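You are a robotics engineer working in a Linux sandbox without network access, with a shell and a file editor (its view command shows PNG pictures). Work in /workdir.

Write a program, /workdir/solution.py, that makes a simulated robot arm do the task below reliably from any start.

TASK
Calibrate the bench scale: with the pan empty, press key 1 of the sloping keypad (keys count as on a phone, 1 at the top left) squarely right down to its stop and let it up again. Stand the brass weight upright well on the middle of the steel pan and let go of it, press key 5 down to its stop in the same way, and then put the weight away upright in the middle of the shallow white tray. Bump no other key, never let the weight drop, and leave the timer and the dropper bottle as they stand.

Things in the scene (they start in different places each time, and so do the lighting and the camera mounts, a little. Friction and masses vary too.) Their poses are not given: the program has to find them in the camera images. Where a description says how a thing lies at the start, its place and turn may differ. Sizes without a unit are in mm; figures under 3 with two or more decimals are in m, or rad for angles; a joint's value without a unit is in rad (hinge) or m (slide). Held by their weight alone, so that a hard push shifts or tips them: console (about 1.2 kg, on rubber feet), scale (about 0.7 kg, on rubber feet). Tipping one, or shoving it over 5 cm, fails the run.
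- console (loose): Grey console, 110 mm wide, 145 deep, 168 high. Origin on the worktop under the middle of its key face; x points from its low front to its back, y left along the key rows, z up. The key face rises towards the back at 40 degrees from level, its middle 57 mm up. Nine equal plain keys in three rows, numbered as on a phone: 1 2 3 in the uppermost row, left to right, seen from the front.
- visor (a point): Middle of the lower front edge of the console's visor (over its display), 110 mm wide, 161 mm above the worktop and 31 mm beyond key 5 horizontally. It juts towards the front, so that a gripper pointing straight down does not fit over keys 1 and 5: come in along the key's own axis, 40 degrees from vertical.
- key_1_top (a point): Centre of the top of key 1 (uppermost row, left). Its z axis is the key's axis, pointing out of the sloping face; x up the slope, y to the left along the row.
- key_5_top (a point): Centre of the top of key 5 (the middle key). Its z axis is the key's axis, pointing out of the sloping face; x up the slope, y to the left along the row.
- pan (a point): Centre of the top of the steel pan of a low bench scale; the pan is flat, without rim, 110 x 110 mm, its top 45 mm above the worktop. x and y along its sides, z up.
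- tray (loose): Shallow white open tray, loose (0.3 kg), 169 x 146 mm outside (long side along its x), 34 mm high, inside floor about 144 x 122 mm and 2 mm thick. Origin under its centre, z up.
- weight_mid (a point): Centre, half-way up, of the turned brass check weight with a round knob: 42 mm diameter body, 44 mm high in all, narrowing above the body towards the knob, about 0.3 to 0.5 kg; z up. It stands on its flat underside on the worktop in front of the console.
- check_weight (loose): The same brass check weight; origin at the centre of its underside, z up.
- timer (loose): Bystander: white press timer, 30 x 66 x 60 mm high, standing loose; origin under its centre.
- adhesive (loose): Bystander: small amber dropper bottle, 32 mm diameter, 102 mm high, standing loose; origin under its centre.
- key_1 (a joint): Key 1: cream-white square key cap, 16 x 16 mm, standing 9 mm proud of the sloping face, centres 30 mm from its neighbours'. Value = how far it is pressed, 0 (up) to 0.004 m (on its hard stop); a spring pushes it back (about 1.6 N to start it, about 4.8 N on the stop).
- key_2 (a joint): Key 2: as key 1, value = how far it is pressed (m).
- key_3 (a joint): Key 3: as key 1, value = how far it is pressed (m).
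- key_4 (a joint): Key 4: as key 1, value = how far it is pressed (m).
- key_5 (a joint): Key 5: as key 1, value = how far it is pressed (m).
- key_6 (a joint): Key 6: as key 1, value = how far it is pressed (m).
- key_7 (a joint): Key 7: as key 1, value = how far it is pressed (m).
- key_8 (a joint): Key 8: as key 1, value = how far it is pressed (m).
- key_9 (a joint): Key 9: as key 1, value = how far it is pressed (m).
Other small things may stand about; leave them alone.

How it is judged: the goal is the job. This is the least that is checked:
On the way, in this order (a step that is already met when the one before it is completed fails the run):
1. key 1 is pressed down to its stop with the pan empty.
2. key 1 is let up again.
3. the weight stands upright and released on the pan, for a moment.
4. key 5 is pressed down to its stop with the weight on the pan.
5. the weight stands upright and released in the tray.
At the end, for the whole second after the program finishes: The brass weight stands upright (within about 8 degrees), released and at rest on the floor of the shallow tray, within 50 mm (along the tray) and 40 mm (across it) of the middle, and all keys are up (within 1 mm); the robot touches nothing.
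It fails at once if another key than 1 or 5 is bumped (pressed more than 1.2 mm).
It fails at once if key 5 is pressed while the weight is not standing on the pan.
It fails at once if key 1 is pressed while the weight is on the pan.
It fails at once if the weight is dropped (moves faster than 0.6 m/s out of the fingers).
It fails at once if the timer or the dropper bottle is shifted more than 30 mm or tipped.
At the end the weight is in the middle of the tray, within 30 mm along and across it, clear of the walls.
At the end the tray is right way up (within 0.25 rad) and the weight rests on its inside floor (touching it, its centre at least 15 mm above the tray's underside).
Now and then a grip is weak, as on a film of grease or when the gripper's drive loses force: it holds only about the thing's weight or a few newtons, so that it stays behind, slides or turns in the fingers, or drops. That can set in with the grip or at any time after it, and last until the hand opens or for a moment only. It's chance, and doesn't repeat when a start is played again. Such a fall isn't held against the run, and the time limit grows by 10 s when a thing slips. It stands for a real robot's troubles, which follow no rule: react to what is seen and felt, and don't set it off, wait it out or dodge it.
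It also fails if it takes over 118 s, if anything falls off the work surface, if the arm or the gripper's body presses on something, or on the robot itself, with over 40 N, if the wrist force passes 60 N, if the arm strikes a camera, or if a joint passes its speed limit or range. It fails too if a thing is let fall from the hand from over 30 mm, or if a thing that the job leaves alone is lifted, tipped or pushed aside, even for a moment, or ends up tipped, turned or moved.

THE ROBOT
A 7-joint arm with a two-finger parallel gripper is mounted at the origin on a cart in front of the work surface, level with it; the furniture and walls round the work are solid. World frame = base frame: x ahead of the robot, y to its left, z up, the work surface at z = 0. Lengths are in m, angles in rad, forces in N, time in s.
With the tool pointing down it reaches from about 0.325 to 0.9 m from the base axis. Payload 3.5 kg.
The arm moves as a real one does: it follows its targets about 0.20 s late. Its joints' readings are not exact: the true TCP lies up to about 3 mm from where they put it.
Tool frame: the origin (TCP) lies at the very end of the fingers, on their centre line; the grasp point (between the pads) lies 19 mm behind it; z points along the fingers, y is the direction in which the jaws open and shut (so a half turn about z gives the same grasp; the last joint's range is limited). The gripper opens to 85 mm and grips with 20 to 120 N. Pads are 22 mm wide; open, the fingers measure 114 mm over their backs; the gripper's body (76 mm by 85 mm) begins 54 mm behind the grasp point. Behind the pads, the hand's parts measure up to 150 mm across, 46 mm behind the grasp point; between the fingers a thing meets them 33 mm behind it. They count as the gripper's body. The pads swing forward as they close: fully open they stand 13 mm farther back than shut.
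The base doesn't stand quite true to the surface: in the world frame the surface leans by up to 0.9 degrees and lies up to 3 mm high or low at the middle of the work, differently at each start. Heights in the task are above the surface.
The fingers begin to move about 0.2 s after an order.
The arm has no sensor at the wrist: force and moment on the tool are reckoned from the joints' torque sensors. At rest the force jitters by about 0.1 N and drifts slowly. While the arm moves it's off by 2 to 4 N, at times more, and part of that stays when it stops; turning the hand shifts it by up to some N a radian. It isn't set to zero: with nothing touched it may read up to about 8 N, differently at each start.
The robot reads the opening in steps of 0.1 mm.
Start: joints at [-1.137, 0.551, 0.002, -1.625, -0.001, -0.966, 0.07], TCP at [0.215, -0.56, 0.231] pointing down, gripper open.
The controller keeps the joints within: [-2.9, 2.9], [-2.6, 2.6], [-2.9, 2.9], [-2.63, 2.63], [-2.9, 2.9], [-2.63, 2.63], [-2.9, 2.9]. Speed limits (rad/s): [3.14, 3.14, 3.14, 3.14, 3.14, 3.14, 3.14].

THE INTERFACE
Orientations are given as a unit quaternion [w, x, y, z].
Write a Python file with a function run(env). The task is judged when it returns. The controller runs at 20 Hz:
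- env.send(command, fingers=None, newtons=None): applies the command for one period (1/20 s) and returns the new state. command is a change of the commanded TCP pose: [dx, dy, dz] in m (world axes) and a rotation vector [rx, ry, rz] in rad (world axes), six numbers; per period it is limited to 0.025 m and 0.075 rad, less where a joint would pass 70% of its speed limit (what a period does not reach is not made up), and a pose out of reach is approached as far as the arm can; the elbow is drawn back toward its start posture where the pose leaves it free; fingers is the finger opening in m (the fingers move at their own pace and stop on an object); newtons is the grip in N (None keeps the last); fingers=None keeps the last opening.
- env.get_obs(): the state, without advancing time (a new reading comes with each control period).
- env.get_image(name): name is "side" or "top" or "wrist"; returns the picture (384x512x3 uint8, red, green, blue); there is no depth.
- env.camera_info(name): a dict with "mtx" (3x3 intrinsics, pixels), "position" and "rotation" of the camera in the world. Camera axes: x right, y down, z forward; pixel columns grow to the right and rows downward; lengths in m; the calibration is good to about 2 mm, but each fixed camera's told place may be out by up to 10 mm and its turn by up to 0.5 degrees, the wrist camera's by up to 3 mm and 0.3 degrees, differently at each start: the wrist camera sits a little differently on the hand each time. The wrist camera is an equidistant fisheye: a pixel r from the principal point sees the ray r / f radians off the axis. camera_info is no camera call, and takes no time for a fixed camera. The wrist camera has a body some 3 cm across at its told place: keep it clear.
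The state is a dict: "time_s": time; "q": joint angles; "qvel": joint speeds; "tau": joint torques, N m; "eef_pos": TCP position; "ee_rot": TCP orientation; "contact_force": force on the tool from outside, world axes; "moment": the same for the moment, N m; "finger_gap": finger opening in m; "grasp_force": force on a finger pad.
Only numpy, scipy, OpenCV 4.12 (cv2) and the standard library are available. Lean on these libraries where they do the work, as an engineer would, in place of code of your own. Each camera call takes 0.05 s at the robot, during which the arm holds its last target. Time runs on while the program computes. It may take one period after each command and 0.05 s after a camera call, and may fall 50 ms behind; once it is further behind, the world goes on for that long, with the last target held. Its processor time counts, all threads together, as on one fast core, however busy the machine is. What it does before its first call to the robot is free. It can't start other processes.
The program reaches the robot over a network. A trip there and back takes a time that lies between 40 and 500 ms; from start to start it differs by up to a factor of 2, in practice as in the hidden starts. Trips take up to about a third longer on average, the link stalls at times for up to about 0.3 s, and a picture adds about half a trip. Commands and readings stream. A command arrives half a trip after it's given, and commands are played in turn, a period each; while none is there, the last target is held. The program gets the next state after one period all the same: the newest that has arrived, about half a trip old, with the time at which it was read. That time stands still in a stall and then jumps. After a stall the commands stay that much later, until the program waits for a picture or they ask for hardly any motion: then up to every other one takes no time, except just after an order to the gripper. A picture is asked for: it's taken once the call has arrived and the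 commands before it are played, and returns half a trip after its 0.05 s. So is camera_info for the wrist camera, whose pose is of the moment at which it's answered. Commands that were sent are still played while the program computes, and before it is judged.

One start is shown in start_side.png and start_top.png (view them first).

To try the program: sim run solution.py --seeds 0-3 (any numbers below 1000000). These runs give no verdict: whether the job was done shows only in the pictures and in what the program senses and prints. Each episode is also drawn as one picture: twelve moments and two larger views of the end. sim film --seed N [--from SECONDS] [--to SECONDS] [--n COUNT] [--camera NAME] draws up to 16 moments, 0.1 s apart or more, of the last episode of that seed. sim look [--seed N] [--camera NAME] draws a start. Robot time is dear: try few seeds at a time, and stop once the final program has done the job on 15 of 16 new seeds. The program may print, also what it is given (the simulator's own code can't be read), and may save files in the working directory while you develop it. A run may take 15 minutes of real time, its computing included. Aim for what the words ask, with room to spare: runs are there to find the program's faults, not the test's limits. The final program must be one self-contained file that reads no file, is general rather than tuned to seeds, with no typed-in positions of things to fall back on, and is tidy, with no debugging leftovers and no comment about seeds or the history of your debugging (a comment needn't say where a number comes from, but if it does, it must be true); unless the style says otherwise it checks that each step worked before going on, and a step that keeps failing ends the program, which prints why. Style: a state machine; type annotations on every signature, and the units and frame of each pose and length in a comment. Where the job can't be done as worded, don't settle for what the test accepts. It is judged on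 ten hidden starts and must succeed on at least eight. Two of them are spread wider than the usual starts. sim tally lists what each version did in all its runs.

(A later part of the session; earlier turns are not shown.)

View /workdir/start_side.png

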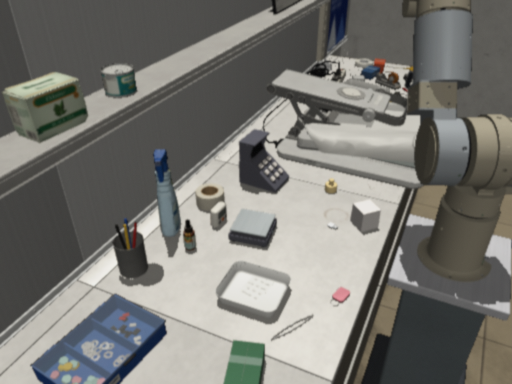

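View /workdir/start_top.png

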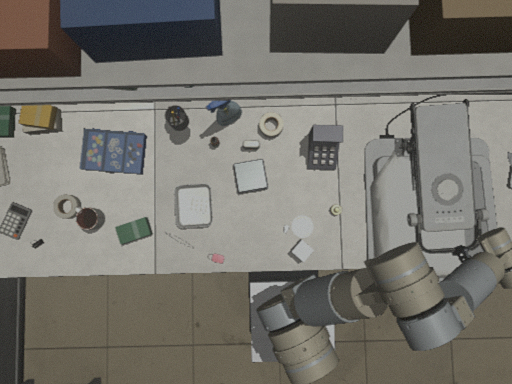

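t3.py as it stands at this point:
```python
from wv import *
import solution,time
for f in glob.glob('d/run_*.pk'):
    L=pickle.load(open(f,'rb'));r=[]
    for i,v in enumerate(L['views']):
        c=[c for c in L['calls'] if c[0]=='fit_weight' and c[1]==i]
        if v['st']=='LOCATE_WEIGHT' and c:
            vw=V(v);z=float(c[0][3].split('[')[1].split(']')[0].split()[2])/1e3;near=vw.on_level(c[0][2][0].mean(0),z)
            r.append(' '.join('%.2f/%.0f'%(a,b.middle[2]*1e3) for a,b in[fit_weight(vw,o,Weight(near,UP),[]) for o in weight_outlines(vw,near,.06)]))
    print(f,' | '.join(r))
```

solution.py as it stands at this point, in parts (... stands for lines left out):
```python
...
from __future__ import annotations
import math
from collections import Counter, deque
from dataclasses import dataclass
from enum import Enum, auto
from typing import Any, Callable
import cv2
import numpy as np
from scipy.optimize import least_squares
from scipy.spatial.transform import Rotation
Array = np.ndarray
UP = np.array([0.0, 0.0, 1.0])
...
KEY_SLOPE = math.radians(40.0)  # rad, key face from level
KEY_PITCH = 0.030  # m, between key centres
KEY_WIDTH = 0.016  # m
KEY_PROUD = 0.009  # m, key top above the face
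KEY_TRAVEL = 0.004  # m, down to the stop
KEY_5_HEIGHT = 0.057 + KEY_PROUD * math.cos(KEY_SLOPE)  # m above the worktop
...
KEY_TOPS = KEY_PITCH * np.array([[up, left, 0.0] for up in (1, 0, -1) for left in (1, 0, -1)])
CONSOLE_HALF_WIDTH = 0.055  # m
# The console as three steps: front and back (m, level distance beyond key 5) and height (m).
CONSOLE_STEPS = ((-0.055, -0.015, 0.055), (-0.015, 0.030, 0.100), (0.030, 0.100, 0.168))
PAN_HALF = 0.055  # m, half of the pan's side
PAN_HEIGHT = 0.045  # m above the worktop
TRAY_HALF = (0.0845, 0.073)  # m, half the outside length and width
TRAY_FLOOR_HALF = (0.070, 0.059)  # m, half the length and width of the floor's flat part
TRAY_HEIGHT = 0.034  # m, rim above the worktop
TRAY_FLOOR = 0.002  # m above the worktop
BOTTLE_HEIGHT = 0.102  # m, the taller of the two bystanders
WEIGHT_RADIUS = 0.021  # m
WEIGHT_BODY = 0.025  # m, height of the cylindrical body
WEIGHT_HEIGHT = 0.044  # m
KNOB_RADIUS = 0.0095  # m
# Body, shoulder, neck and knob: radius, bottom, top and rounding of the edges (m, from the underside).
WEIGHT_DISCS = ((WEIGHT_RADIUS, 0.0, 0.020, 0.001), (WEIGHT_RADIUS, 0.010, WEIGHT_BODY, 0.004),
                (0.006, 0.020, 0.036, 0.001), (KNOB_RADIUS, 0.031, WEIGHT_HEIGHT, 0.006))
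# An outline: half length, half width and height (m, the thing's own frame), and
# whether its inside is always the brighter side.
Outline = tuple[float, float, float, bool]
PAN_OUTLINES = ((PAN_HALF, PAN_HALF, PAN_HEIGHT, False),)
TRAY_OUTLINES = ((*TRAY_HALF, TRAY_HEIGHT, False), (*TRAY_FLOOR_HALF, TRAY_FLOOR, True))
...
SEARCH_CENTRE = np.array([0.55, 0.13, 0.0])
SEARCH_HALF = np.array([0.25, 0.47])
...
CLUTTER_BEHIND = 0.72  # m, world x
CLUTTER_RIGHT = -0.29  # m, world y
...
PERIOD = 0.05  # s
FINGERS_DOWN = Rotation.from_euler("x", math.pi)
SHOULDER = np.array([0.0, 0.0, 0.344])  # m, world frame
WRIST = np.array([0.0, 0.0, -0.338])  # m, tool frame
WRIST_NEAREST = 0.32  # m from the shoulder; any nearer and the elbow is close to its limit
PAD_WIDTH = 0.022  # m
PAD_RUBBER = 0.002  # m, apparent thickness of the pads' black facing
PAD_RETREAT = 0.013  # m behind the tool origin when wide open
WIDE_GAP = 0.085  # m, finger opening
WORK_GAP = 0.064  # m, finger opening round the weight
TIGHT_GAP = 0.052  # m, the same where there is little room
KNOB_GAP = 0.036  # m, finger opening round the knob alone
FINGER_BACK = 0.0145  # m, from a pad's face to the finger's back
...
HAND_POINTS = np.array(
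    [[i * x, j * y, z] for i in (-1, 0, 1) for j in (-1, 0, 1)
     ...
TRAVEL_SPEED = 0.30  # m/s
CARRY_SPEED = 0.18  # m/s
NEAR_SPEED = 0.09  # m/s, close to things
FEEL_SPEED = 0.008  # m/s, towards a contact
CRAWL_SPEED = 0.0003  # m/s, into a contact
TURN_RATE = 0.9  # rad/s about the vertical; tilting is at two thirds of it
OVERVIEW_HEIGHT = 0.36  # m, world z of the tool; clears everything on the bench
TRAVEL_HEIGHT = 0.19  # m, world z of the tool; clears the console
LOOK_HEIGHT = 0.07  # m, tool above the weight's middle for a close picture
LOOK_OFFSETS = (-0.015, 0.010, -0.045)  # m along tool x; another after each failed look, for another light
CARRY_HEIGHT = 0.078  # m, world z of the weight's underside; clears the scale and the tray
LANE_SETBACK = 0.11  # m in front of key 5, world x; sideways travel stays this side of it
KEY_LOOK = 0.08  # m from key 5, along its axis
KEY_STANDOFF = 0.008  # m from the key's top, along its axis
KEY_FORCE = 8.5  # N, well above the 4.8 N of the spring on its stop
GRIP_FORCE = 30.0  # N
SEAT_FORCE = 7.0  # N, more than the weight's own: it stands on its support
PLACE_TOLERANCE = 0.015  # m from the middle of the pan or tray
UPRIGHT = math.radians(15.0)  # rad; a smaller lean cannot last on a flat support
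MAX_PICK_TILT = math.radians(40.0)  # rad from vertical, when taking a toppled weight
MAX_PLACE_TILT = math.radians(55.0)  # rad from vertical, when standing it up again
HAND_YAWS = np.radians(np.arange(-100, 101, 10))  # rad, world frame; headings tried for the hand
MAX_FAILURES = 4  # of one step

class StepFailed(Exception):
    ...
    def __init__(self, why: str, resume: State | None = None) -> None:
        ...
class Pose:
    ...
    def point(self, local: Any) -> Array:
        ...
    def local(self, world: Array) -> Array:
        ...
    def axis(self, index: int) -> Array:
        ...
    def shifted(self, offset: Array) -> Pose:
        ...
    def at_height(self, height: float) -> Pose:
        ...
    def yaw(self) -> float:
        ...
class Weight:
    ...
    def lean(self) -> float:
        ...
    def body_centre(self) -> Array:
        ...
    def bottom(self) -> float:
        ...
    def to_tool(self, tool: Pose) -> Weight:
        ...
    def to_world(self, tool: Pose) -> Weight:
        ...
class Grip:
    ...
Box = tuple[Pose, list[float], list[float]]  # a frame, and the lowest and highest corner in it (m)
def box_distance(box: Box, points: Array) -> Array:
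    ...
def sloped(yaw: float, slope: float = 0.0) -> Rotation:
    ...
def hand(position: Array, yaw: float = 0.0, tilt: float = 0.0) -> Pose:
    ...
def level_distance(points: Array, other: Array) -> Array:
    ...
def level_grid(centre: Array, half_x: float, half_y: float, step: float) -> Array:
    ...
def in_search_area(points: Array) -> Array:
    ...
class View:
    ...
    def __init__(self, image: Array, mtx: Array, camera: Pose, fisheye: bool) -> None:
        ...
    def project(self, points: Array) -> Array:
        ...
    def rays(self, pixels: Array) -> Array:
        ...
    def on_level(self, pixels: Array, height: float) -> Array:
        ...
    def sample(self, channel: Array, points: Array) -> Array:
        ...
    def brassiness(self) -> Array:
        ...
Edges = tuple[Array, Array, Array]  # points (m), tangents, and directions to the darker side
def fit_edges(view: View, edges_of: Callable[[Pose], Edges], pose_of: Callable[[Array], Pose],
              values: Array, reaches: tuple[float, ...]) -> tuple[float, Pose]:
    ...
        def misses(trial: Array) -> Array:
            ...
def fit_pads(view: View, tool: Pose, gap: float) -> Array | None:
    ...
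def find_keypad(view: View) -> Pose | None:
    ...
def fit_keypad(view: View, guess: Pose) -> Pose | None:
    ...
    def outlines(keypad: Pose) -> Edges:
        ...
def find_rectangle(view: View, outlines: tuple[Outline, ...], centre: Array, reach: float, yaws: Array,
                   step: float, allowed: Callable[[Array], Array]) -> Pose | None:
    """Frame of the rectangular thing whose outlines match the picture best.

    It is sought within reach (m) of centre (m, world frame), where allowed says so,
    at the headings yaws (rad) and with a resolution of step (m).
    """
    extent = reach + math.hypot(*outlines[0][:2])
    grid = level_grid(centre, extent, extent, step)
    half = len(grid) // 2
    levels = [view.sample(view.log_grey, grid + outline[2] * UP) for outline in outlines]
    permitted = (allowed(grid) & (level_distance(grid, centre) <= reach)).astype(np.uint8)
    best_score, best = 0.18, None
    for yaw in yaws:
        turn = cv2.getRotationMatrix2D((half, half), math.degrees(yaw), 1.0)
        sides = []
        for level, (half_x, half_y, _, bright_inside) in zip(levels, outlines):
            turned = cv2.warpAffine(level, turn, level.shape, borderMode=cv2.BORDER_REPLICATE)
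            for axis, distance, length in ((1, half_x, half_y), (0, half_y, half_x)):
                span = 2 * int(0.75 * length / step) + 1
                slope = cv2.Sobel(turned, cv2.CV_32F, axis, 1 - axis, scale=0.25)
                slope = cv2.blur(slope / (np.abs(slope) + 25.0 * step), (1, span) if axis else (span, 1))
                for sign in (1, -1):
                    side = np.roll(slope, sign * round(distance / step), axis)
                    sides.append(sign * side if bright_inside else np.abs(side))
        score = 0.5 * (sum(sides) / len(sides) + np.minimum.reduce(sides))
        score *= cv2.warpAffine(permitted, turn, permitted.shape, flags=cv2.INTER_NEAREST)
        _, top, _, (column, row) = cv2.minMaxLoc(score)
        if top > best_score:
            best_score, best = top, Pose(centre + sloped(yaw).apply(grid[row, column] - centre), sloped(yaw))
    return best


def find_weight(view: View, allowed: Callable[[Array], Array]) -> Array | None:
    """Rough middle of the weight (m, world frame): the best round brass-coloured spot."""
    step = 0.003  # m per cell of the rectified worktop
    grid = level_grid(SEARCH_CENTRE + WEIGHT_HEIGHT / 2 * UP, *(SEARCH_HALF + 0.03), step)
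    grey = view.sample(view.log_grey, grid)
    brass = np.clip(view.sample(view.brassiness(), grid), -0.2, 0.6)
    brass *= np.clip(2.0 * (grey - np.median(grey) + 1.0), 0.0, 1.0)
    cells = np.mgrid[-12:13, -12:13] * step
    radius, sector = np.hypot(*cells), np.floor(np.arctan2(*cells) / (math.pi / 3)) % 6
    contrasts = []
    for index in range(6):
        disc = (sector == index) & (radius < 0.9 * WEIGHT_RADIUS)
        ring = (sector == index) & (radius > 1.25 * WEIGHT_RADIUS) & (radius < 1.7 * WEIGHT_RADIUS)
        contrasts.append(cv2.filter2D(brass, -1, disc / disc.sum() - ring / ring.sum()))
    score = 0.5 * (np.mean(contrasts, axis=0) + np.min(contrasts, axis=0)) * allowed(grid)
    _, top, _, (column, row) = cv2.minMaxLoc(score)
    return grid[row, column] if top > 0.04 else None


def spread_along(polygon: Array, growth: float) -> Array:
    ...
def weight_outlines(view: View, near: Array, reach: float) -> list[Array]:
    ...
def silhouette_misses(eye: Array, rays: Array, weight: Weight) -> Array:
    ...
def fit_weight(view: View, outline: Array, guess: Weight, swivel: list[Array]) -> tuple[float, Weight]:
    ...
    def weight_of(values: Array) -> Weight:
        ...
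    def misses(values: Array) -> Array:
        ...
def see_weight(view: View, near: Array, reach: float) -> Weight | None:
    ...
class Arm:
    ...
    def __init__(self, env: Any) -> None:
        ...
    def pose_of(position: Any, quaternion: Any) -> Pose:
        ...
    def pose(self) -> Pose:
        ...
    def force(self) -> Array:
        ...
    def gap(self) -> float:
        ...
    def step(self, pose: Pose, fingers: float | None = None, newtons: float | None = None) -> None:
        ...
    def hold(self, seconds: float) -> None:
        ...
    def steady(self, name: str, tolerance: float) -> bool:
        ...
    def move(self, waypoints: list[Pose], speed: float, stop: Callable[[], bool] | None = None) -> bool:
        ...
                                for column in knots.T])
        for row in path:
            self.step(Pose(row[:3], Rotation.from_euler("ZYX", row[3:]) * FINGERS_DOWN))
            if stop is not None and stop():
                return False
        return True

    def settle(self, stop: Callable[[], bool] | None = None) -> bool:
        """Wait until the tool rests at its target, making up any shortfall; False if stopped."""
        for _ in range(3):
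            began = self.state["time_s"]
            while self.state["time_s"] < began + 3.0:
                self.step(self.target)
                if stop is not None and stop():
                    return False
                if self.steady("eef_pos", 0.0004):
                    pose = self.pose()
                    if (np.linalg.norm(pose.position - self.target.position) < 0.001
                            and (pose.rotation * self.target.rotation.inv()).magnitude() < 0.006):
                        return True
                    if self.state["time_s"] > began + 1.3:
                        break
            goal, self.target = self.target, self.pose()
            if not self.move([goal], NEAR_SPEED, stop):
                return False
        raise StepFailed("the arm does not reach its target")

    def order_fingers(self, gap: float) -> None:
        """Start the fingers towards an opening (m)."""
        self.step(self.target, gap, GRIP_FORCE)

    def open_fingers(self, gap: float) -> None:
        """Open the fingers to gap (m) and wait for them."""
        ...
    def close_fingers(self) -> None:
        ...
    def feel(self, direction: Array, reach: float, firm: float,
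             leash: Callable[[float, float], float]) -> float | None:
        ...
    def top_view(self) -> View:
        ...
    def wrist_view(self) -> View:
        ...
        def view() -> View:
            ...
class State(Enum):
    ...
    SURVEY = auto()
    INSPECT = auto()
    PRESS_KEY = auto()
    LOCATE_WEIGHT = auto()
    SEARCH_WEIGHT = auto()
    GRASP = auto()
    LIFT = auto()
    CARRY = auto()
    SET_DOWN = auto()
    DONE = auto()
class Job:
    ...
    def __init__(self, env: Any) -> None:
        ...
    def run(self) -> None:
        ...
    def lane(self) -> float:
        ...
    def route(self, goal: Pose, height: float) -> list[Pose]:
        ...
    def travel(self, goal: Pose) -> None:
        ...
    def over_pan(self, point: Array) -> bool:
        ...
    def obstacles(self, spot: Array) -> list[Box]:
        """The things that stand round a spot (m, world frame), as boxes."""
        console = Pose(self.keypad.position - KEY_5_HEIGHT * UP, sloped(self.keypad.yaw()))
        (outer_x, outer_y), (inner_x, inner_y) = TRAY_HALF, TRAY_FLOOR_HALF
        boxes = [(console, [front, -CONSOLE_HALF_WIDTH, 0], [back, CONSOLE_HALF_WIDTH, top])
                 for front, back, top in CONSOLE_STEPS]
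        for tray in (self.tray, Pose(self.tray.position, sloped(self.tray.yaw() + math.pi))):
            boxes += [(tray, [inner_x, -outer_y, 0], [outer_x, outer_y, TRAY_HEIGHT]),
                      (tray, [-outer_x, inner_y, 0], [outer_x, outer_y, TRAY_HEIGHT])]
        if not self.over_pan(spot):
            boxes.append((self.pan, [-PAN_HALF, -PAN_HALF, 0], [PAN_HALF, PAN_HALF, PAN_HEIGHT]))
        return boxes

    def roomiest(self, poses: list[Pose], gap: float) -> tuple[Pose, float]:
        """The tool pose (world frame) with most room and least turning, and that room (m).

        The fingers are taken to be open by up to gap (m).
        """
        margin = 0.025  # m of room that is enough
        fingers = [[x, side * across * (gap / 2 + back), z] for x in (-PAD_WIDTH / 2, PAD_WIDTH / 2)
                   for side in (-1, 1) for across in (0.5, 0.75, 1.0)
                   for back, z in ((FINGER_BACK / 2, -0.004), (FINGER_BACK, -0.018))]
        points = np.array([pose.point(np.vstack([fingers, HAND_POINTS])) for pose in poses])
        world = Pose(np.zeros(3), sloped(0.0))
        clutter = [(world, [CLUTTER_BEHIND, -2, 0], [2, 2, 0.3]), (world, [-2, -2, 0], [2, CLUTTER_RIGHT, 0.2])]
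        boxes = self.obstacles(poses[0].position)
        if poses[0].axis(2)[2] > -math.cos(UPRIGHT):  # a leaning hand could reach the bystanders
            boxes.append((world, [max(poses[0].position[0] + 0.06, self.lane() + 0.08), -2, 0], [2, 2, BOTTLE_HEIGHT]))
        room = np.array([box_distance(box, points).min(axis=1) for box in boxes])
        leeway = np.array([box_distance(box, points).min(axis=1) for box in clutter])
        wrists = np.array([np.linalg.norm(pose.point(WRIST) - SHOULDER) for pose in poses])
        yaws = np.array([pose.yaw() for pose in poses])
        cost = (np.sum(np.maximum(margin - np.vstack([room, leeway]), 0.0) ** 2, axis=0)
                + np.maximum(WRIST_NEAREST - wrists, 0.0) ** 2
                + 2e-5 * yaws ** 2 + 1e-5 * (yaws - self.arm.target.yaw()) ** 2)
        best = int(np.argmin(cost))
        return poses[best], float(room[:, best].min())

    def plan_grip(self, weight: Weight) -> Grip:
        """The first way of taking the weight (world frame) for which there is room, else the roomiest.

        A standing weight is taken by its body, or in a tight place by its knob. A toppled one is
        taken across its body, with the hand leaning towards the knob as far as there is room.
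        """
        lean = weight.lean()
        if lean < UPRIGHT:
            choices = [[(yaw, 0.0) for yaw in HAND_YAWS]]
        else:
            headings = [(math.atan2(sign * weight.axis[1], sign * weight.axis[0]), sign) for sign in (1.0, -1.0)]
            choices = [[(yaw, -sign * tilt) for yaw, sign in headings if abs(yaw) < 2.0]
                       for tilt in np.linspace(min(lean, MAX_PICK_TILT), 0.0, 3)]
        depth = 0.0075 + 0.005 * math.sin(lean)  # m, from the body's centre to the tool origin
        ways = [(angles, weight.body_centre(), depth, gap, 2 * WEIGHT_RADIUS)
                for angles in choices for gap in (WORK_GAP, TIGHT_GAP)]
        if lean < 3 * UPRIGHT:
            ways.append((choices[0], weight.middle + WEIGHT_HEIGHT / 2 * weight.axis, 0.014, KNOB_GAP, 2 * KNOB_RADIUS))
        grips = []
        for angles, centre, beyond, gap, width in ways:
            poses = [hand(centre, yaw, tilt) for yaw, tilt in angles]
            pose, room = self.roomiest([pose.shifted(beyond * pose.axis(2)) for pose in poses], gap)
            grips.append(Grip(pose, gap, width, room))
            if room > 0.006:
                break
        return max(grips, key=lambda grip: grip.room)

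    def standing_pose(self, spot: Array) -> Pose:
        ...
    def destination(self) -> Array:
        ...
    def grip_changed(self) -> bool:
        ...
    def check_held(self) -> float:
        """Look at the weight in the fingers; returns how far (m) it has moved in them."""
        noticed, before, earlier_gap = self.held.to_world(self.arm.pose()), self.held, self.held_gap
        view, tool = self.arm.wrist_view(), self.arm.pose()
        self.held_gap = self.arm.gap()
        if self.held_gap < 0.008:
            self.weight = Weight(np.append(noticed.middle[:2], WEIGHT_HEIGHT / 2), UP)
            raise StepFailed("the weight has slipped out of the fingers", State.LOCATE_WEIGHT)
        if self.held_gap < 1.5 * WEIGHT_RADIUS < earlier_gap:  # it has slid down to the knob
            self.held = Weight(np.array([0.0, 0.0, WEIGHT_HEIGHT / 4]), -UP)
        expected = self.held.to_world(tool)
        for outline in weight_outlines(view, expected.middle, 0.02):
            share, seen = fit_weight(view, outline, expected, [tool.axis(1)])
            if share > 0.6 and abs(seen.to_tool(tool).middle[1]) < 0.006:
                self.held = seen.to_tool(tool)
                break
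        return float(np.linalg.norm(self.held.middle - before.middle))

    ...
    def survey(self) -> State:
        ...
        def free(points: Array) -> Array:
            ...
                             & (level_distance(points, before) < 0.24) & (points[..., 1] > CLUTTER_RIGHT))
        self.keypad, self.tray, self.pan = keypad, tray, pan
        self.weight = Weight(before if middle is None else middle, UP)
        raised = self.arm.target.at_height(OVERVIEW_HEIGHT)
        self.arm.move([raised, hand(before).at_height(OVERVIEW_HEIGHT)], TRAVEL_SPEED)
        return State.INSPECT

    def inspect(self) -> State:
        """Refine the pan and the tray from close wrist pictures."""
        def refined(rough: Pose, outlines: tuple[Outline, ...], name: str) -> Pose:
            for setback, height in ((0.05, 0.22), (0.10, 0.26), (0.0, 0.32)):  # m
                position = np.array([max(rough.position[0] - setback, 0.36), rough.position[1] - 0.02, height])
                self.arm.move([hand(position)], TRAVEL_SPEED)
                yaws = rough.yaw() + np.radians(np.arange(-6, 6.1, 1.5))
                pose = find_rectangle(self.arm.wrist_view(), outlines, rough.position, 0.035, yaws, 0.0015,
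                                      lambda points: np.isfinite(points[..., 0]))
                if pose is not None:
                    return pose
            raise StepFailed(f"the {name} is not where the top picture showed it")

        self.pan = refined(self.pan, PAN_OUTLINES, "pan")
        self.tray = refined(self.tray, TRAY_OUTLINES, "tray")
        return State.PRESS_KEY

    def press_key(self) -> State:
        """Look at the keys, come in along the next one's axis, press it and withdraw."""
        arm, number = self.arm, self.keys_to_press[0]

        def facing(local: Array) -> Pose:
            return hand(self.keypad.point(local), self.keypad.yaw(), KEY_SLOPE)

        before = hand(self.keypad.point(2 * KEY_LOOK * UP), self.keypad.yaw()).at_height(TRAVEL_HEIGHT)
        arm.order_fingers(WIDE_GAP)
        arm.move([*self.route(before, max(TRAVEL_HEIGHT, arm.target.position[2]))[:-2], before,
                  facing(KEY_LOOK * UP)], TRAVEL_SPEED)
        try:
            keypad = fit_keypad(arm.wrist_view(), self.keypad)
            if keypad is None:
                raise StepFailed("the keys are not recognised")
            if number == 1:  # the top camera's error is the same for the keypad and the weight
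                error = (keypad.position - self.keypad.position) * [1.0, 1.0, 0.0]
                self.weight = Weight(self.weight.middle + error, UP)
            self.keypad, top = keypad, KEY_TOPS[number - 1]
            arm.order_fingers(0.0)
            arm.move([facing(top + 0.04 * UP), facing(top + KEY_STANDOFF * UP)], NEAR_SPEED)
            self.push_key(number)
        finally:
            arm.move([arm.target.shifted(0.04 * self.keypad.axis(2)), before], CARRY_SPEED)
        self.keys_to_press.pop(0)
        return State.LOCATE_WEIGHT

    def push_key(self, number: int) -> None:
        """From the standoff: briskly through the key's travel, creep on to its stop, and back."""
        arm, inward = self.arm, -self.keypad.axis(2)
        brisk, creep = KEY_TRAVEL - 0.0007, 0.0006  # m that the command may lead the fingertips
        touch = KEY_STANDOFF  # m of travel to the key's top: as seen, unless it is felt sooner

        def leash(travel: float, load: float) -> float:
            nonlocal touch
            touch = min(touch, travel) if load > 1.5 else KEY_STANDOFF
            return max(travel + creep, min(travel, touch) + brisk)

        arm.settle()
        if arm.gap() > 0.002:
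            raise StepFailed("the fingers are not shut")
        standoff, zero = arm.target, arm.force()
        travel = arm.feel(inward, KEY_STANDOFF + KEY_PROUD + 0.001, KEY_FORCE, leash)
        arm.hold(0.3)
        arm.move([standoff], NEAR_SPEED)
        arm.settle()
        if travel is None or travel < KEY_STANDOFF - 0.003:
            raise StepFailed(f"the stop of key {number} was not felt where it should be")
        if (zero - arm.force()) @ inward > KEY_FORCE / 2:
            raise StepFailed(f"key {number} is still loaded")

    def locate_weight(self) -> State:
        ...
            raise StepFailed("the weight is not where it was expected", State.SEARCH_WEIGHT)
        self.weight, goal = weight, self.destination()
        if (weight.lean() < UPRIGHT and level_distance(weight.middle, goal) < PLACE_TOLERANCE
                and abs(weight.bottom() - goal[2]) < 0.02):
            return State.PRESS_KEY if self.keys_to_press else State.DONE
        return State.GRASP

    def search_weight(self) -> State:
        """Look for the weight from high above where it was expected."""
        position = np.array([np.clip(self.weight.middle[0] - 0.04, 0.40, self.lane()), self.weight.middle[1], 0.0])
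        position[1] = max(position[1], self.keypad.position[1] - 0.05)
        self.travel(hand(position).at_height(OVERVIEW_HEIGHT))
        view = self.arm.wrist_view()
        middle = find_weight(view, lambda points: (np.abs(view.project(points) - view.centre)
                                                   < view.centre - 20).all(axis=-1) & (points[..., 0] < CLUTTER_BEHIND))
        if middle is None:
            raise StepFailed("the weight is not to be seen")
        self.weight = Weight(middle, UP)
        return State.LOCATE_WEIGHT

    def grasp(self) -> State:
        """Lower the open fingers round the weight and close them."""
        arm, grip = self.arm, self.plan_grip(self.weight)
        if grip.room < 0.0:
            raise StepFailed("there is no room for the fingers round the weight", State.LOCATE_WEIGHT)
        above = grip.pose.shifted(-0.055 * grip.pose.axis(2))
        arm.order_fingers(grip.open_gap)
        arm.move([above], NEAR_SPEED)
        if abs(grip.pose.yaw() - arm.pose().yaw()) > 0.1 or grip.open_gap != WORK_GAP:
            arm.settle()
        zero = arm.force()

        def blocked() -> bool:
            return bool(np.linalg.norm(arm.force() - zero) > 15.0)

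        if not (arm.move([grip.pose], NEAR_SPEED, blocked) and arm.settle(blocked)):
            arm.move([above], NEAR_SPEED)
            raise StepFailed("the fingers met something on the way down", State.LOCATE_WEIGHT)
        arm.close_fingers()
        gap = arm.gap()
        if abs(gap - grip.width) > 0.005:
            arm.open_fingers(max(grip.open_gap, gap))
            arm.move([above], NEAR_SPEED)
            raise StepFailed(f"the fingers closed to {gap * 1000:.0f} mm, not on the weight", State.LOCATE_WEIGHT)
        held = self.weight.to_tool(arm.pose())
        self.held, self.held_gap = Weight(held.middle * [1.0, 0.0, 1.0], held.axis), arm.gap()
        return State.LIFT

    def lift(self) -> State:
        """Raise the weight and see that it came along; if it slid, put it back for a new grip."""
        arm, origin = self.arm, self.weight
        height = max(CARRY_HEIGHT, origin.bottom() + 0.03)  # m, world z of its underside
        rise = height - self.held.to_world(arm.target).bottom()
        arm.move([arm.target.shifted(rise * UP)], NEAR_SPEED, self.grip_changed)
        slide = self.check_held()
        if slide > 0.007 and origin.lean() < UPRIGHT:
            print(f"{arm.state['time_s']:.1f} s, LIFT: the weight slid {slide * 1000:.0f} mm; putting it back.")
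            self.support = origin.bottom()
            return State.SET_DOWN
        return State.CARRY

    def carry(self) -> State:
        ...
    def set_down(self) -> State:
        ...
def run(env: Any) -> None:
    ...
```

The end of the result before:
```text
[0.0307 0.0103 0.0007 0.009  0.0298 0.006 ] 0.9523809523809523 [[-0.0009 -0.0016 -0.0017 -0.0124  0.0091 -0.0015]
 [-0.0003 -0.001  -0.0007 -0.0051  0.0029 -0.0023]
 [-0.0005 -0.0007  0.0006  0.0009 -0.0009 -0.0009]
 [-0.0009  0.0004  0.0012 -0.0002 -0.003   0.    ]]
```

```bash
cd /workdir; python3 - <<'E'
s=open('solution.py').read()
def rep(a,b):
    global s
    assert s.count(a)==1,a
    s=s.replace(a,b)
rep("WEIGHT_BODY = 0.025","WEIGHT_BODY = 0.028")
rep("KNOB_RADIUS = 0.0095","KNOB_RADIUS = 0.009")
rep("0.010, WEIGHT_BODY, 0.004)","0.010, WEIGHT_BODY, 0.005)")
rep("depth = 0.0075 + 0.005","depth = 0.009 + 0.004")
rep("weight.axis, 0.014, KNOB_GAP","weight.axis, 0.012, KNOB_GAP")
rep("""        for tray in (self.tray, Pose(self.tray.position, sloped(self.tray.yaw() + math.pi))):
            boxes += [(tray, [inner_x, -outer_y, 0], [outer_x, outer_y, TRAY_HEIGHT]),
                      (tray, [-outer_x, inner_y, 0], [outer_x, outer_y, TRAY_HEIGHT])]
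""","""        for tray in (self.tray, Pose(self.tray.position, sloped(self.tray.yaw() + math.pi))):
            for flare, top in TRAY_WALL_STEPS:
                boxes += [(tray, [inner_x + flare, -outer_y, 0], [outer_x, outer_y, top]),
                          (tray, [-outer_x, inner_y + flare, 0], [outer_x, outer_y, top])]
""")
rep("TRAY_FLOOR = 0.002  # m above the worktop\n","TRAY_FLOOR = 0.002  # m above the worktop\n# The sloping wall as steps: distance beyond the floor's flat part, and height (m).\nTRAY_WALL_STEPS = ((0.003, 0.010), (0.006, 0.022), (0.009, TRAY_HEIGHT))\n")
rep("""        cost = (np.sum(np.maximum(margin - np.vstack([room, leeway]), 0.0) ** 2, axis=0)""","""        cost = (np.sum(np.maximum(margin - np.vstack([room, leeway]), 0.0) ** 2, axis=0)""")
rep("room = np.array([box_distance(box, points).min(axis=1) for box in boxes])","room = np.min([box_distance(box, points).min(axis=1) for box in boxes], axis=0)")
rep("float(room[:, best].min())","float(room[best])")
rep("if room > 0.006:","if room > GRIP_ROOM:")
rep("PLACE_TOLERANCE = ","GRIP_ROOM = 0.006  # m round the fingers; with less they feel their way down\nPLACE_TOLERANCE = ")
# inspection
a=s.index('    def inspect');b=s.index('    def press_key')
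s=s[:a]+'''    def inspect(self) -> State:
        """Refine the pan and the tray from close wrist pictures."""
        self.pan = self.refined(self.pan, PAN_OUTLINES, "pan")
        self.tray = self.refined(self.tray, TRAY_OUTLINES, "tray")
        return State.PRESS_KEY

    def refined(self, rough: Pose, outlines: tuple[Outline, ...], name: str) -> Pose:
        """Frame of the pan or the tray as seen from above its rough one, from up to three viewpoints."""
        for setback, height in ((0.05, 0.22), (0.10, 0.26), (0.0, 0.32)):  # m
            position = np.array([max(rough.position[0] - setback, 0.36), rough.position[1] - 0.02, height])
            self.arm.move([hand(position)], TRAVEL_SPEED)
            pose = refit_rectangle(self.arm.wrist_view(), outlines, rough)
            if pose is not None:
                return pose
        raise StepFailed(f"the {name} is not where the top picture showed it")

'''+s[b:]
rep('''def find_weight(''','''def refit_rectangle(view: View, outlines: tuple[Outline, ...], rough: Pose) -> Pose | None:
    """Frame of a rectangular thing that is near its rough frame, from a wrist picture."""
    yaws = rough.yaw() + np.radians(np.arange(-12.0, 12.1, 1.5))
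    return find_rectangle(view, outlines, rough.position, 0.04, yaws, 0.0015, lambda points: True)


def find_weight(''')
rep("allowed: Callable[[Array], Array]) -> Pose | None:","allowed: Callable[[Array], Array | bool]) -> Pose | None:")
a=s.index('    def search_weight');b=s.index('    def grasp(self)')
s=s[:a]+'''    def search_weight(self) -> State:
        """Look for the weight from well above, and at what it may have knocked in falling."""
        last = self.weight.middle
        height = 0.24 if self.failures[State.SEARCH_WEIGHT] == 0 else OVERVIEW_HEIGHT  # m, world z
        position = np.array([np.clip(last[0] - 0.05, 0.38, self.lane()), max(last[1], CLUTTER_RIGHT + 0.12), height])
        self.arm.order_fingers(WIDE_GAP)
        self.travel(hand(position))
        view = self.arm.wrist_view()
        if level_distance(self.tray.position, last) < 0.15:
            self.tray = refit_rectangle(view, TRAY_OUTLINES, self.tray) or self.tray
        if level_distance(self.pan.position, last) < 0.12:
            self.pan = refit_rectangle(view, PAN_OUTLINES, self.pan) or self.pan

        def in_view(points: Array) -> Array:
            inside = np.all(np.abs(view.project(points) - view.centre) < view.centre - 20, axis=-1)
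            return inside & (points[..., 0] < CLUTTER_BEHIND)

        middle = find_weight(view, in_view)
        if middle is None:
            raise StepFailed("the weight is not to be seen")
        self.weight = Weight(middle, UP)
        return State.LOCATE_WEIGHT

'''+s[b:]
rep('out of the fingers", State.LOCATE_WEIGHT)','out of the fingers", State.SEARCH_WEIGHT)')
a=s.index('    def grasp(self)');b=s.index('        arm.close_fingers()\n')
s=s[:a]+'''    def grasp(self) -> State:
        """Lower the open fingers round the weight and close them."""
        arm, grip = self.arm, self.plan_grip(self.weight)
        above = grip.pose.shifted(-0.055 * grip.pose.axis(2))
        arm.order_fingers(grip.open_gap)
        arm.move([above], NEAR_SPEED)
        if not self.lower_fingers(grip):
            arm.move([above], NEAR_SPEED)
            raise StepFailed("the fingers met something on the way down", State.SEARCH_WEIGHT)
'''+s[b:]
rep('''    def lift(self)''','''    def lower_fingers(self, grip: Grip) -> bool:
        """Go on to the grip's pose, by feel where there is little room; False if obstructed."""
        arm, inward = self.arm, grip.pose.axis(2)
        if grip.room > GRIP_ROOM:
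            if (arm.pose().rotation * grip.pose.rotation.inv()).magnitude() > 0.2:
                arm.settle()
            arm.move([grip.pose], NEAR_SPEED)
        else:
            depth = max(TRAY_HEIGHT + 0.012 - grip.pose.position[2], 0.012)  # m, from above the tray's rim
            arm.move([grip.pose.shifted(-depth * inward)], NEAR_SPEED)
            arm.settle()
            travel = arm.feel(inward, depth - 0.001, SEAT_FORCE * 2, lambda done, _: min(done + 0.003, depth))
            if travel is not None:
                arm.step(arm.pose())
                return travel > depth - 0.006
        return arm.settle()

    def lift(self)''')
# settle no longer needs to be interruptible
a=s.index('    def settle');b=s.index('    def order_fingers')
s=s[:a]+'''    def settle(self) -> None:
        """Wait until the tool rests at its target, making up any shortfall."""
        for _ in range(3):
            began = self.state["time_s"]
            while self.state["time_s"] < began + 3.0:
                self.step(self.target)
                if self.steady("eef_pos", 0.0004):
                    pose = self.pose()
                    if (np.linalg.norm(pose.position - self.target.position) < 0.001
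                            and (pose.rotation * self.target.rotation.inv()).magnitude() < 0.006):
                        return
                    if self.state["time_s"] > began + 1.3:
                        break
            goal, self.target = self.target, self.pose()
            self.move([goal], NEAR_SPEED)
        raise StepFailed("the arm does not reach its target")

'''+s[b:]
rep("        return arm.settle()\n","        arm.settle()\n        return True\n")
open('solution.py','w').write(s)
E
python3 t3.py; cat solution.py wrap.py fA.py > dev.py; sim run dev.py --seeds 4 | sed -n '1,2p;26,$p' | grep -v 'fit_weight 0.[0-6]'
```

```text
d/run_308620.pk 0.68/20 1.00/22 1.00/20 1.00/21 | 1.00/68 1.00/70 1.00/66 1.00/68 | 1.00/69 1.00/70 1.00/67 1.00/69 | 1.00/24 1.00/25 1.00/23 1.00/24
d/run_328190.pk 1.00/18 1.00/19 1.00/18 1.00/19 | 1.00/61 1.00/62 1.00/60 1.00/61 | 1.00/61 1.00/63 1.00/60 1.00/61 | 1.00/16 1.00/18 1.00/15 1.00/17
d/run_380849.pk 1.00/22 1.00/23 1.00/24 1.00/25 | 0.40/29 0.43/32 0.42/29 0.45/32 | 0.28/26 0.38/27 0.28/28 0.42/28 | 0.33/17 0.32/33 0.40/17 0.38/33 | 0.35/15 0.33/32 0.40/16 0.38/33 | 0.38/16 0.38/30 0.37/16 0.37/30
d/run_360857.pk 1.00/24 1.00/25 1.00/23 1.00/24 | 1.00/66 1.00/67 1.00/64 1.00/65 | 1.00/66 1.00/67 1.00/65 1.00/66 | 1.00/20 1.00/21 1.00/20 1.00/21
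d/run_336661.pk 1.00/28 1.00/29 1.00/28 1.00/29 | 1.00/64 1.00/65 1.00/65 1.00/67 | 1.00/62 1.00/63 1.00/65 1.00/66 | 1.00/27 1.00/28 1.00/26 1.00/27
seed 4: ran (99.57 s, 2.28 s of it while the program computed)
  peaks (forces smoothed over 0.04 s; joint_speed as a share of its limit): {'wrist_N': 31.44, 'joint_speed': 0.36}
    29.6 CARRY gap 40.7 gf 31.3 yaw -40 W[ -1.8   0.7 -16.6] ax[-0.1   0.   -0.99]
           room 91 gap 64 yaw -10 tilt 0
        INJECT [0.51   0.0416 0.0855]
    32.3 s, CARRY: the weight has slipped out of the fingers.
    32.3 SEARCH_WEIGHT gap 0.0 gf 0.0 yaw -23 
           find_rectangle P[462.1 104.9   0. ] yaw -3.5
           find_weight [0.508 0.148 0.022]
    35.1 LOCATE_WEIGHT gap 85.0 gf 0.0 yaw 0 
           room -2 gap 64 yaw 0 tilt 0
           room -1 gap 52 yaw 20 tilt 0
           room 10 gap 36 yaw 90 tilt 0
           fit_weight 0.7000 W[511.9 147.1  24.9] ax[0.76 0.2  0.62]
           fit_weight 0.7500 W[511.4 147.2  24.9] ax[0.66 0.27 0.7 ]
    39.3 GRASP gap 64.0 gf 0.0 yaw 90 
           room -41 gap 64 yaw 22 tilt -40
           room -41 gap 52 yaw 22 tilt -40
           room -9 gap 64 yaw 22 tilt -20
           room -9 gap 52 yaw 22 tilt -20
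           room -2 gap 64 yaw 22 tilt -0
           room -3 gap 52 yaw 22 tilt -0
           feel travel 0.0147 in 3.2s at [0.506  0.1449 0.0312] q [ 0.42  0.79 -0.09 -1.91  0.15 -0.45 -0.16]
    47.1 s, GRASP: the fingers met something on the way down.
    47.1 SEARCH_WEIGHT gap 64.0 gf 0.0 yaw 22 
           find_rectangle P[465.1 104.8   0. ] yaw -2.0
           find_weight [0.508 0.145 0.022]
    49.4 LOCATE_WEIGHT gap 85.0 gf 0.0 yaw 0 
           room -2 gap 64 yaw -20 tilt 0
           room -1 gap 52 yaw 70 tilt 0
           room 12 gap 36 yaw 90 tilt 0
           fit_weight 0.7333 W[511.7 147.9  26.5] ax[0.76 0.27 0.6 ]
           fit_weight 0.7667 W[511.8 148.2  27.6] ax[0.8  0.26 0.54]
    53.4 GRASP gap 64.0 gf 0.0 yaw 90 
           room -45 gap 64 yaw 18 tilt -40
           room -45 gap 52 yaw 18 tilt -40
           room -5 gap 64 yaw 18 tilt -20
           room -5 gap 52 yaw 18 tilt -20
           room -2 gap 64 yaw 18 tilt 0
           room -3 gap 52 yaw 18 tilt 0
           feel travel 0.0157 in 3.8s at [0.5055 0.1459 0.0303] q [ 0.42  0.79 -0.09 -1.91  0.14 -0.45 -0.09]
    62.1 s, GRASP: the fingers met something on the way down.
    62.1 SEARCH_WEIGHT gap 64.0 gf 0.0 yaw 18 
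           find_rectangle P[465.1 104.8   0. ] yaw -2.0
           find_weight [0.508 0.145 0.022]
    64.5 LOCATE_WEIGHT gap 85.0 gf 0.0 yaw 0 
           room -2 gap 64 yaw -20 tilt 0
           room -1 gap 52 yaw 70 tilt 0
           room 12 gap 36 yaw 90 tilt 0
           fit_weight 0.7000 W[511.7 148.7  28.8] ax[0.79 0.28 0.54]
    68.5 s, LOCATE_WEIGHT: the weight is not where it was expected.
    68.5 SEARCH_WEIGHT gap 64.0 gf 0.0 yaw 90 
           find_rectangle P[463.5 103.4   0. ] yaw -3.5
           find_weight [0.508 0.145 0.022]
    72.9 LOCATE_WEIGHT gap 85.0 gf 0.0 yaw 0 
           room -1 gap 64 yaw 0 tilt 0
           room -1 gap 52 yaw 70 tilt 0
           room 11 gap 36 yaw 90 tilt 0
           fit_weight 0.7167 W[511.9 148.2  24.7] ax[0.77 0.42 0.48]
           fit_weight 0.8000 W[511.8 147.2  23.4] ax[0.69 0.36 0.63]
           fit_weight 0.7500 W[496.5 146.2  27.8] ax[-0.84  0.06  0.54]
    77.2 GRASP gap 64.0 gf 0.0 yaw 90 
           room -33 gap 64 yaw 28 tilt -40
           room -33 gap 52 yaw 28 tilt -40
           room -10 gap 64 yaw 28 tilt -20
           room -10 gap 52 yaw 28 tilt -20
           room -2 gap 64 yaw 28 tilt -0
           room -2 gap 52 yaw 28 tilt -0
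           feel travel 0.0145 in 2.9s at [0.5061 0.1442 0.0314] q [ 0.42  0.79 -0.09 -1.91  0.15 -0.45 -0.26]
    84.6 s, GRASP: the fingers met something on the way down.
    84.6 SEARCH_WEIGHT gap 64.0 gf 0.0 yaw 28 
           find_rectangle P[465.1 104.8   0. ] yaw -3.5
           find_weight [0.508 0.145 0.022]
    86.9 LOCATE_WEIGHT gap 85.0 gf 0.0 yaw 0 
           room -1 gap 64 yaw -30 tilt 0
           room -2 gap 52 yaw 50 tilt -0
           room 13 gap 36 yaw 90 tilt 0
           fit_weight 0.8167 W[511.3 147.4  23.9] ax[0.69 0.36 0.63]
           fit_weight 0.7000 W[499.7 147.3  29. ] ax[-0.62  0.19  0.76]
    90.9 GRASP gap 64.0 gf 0.0 yaw 90 
           room -33 gap 64 yaw 28 tilt -40
           room -33 gap 52 yaw 28 tilt -40
           room -9 gap 64 yaw 28 tilt -20
           room -9 gap 52 yaw 28 tilt -20
           room -3 gap 64 yaw 28 tilt 0
           room -4 gap 52 yaw 28 tilt 0
           feel travel 0.0145 in 2.8s at [0.5057 0.1444 0.0314] q [ 0.42  0.79 -0.09 -1.91  0.15 -0.45 -0.26]
    98.1 s, GRASP: the fingers met something on the way down.
    Giving up: GRASP failed 4 times.
       peak 14.3   peak 27.2   peak 23.4   peak 30.1   peak 28.6
seed 4 drawn, picture: /workdir/pics/film_12_4.png
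1 run
```

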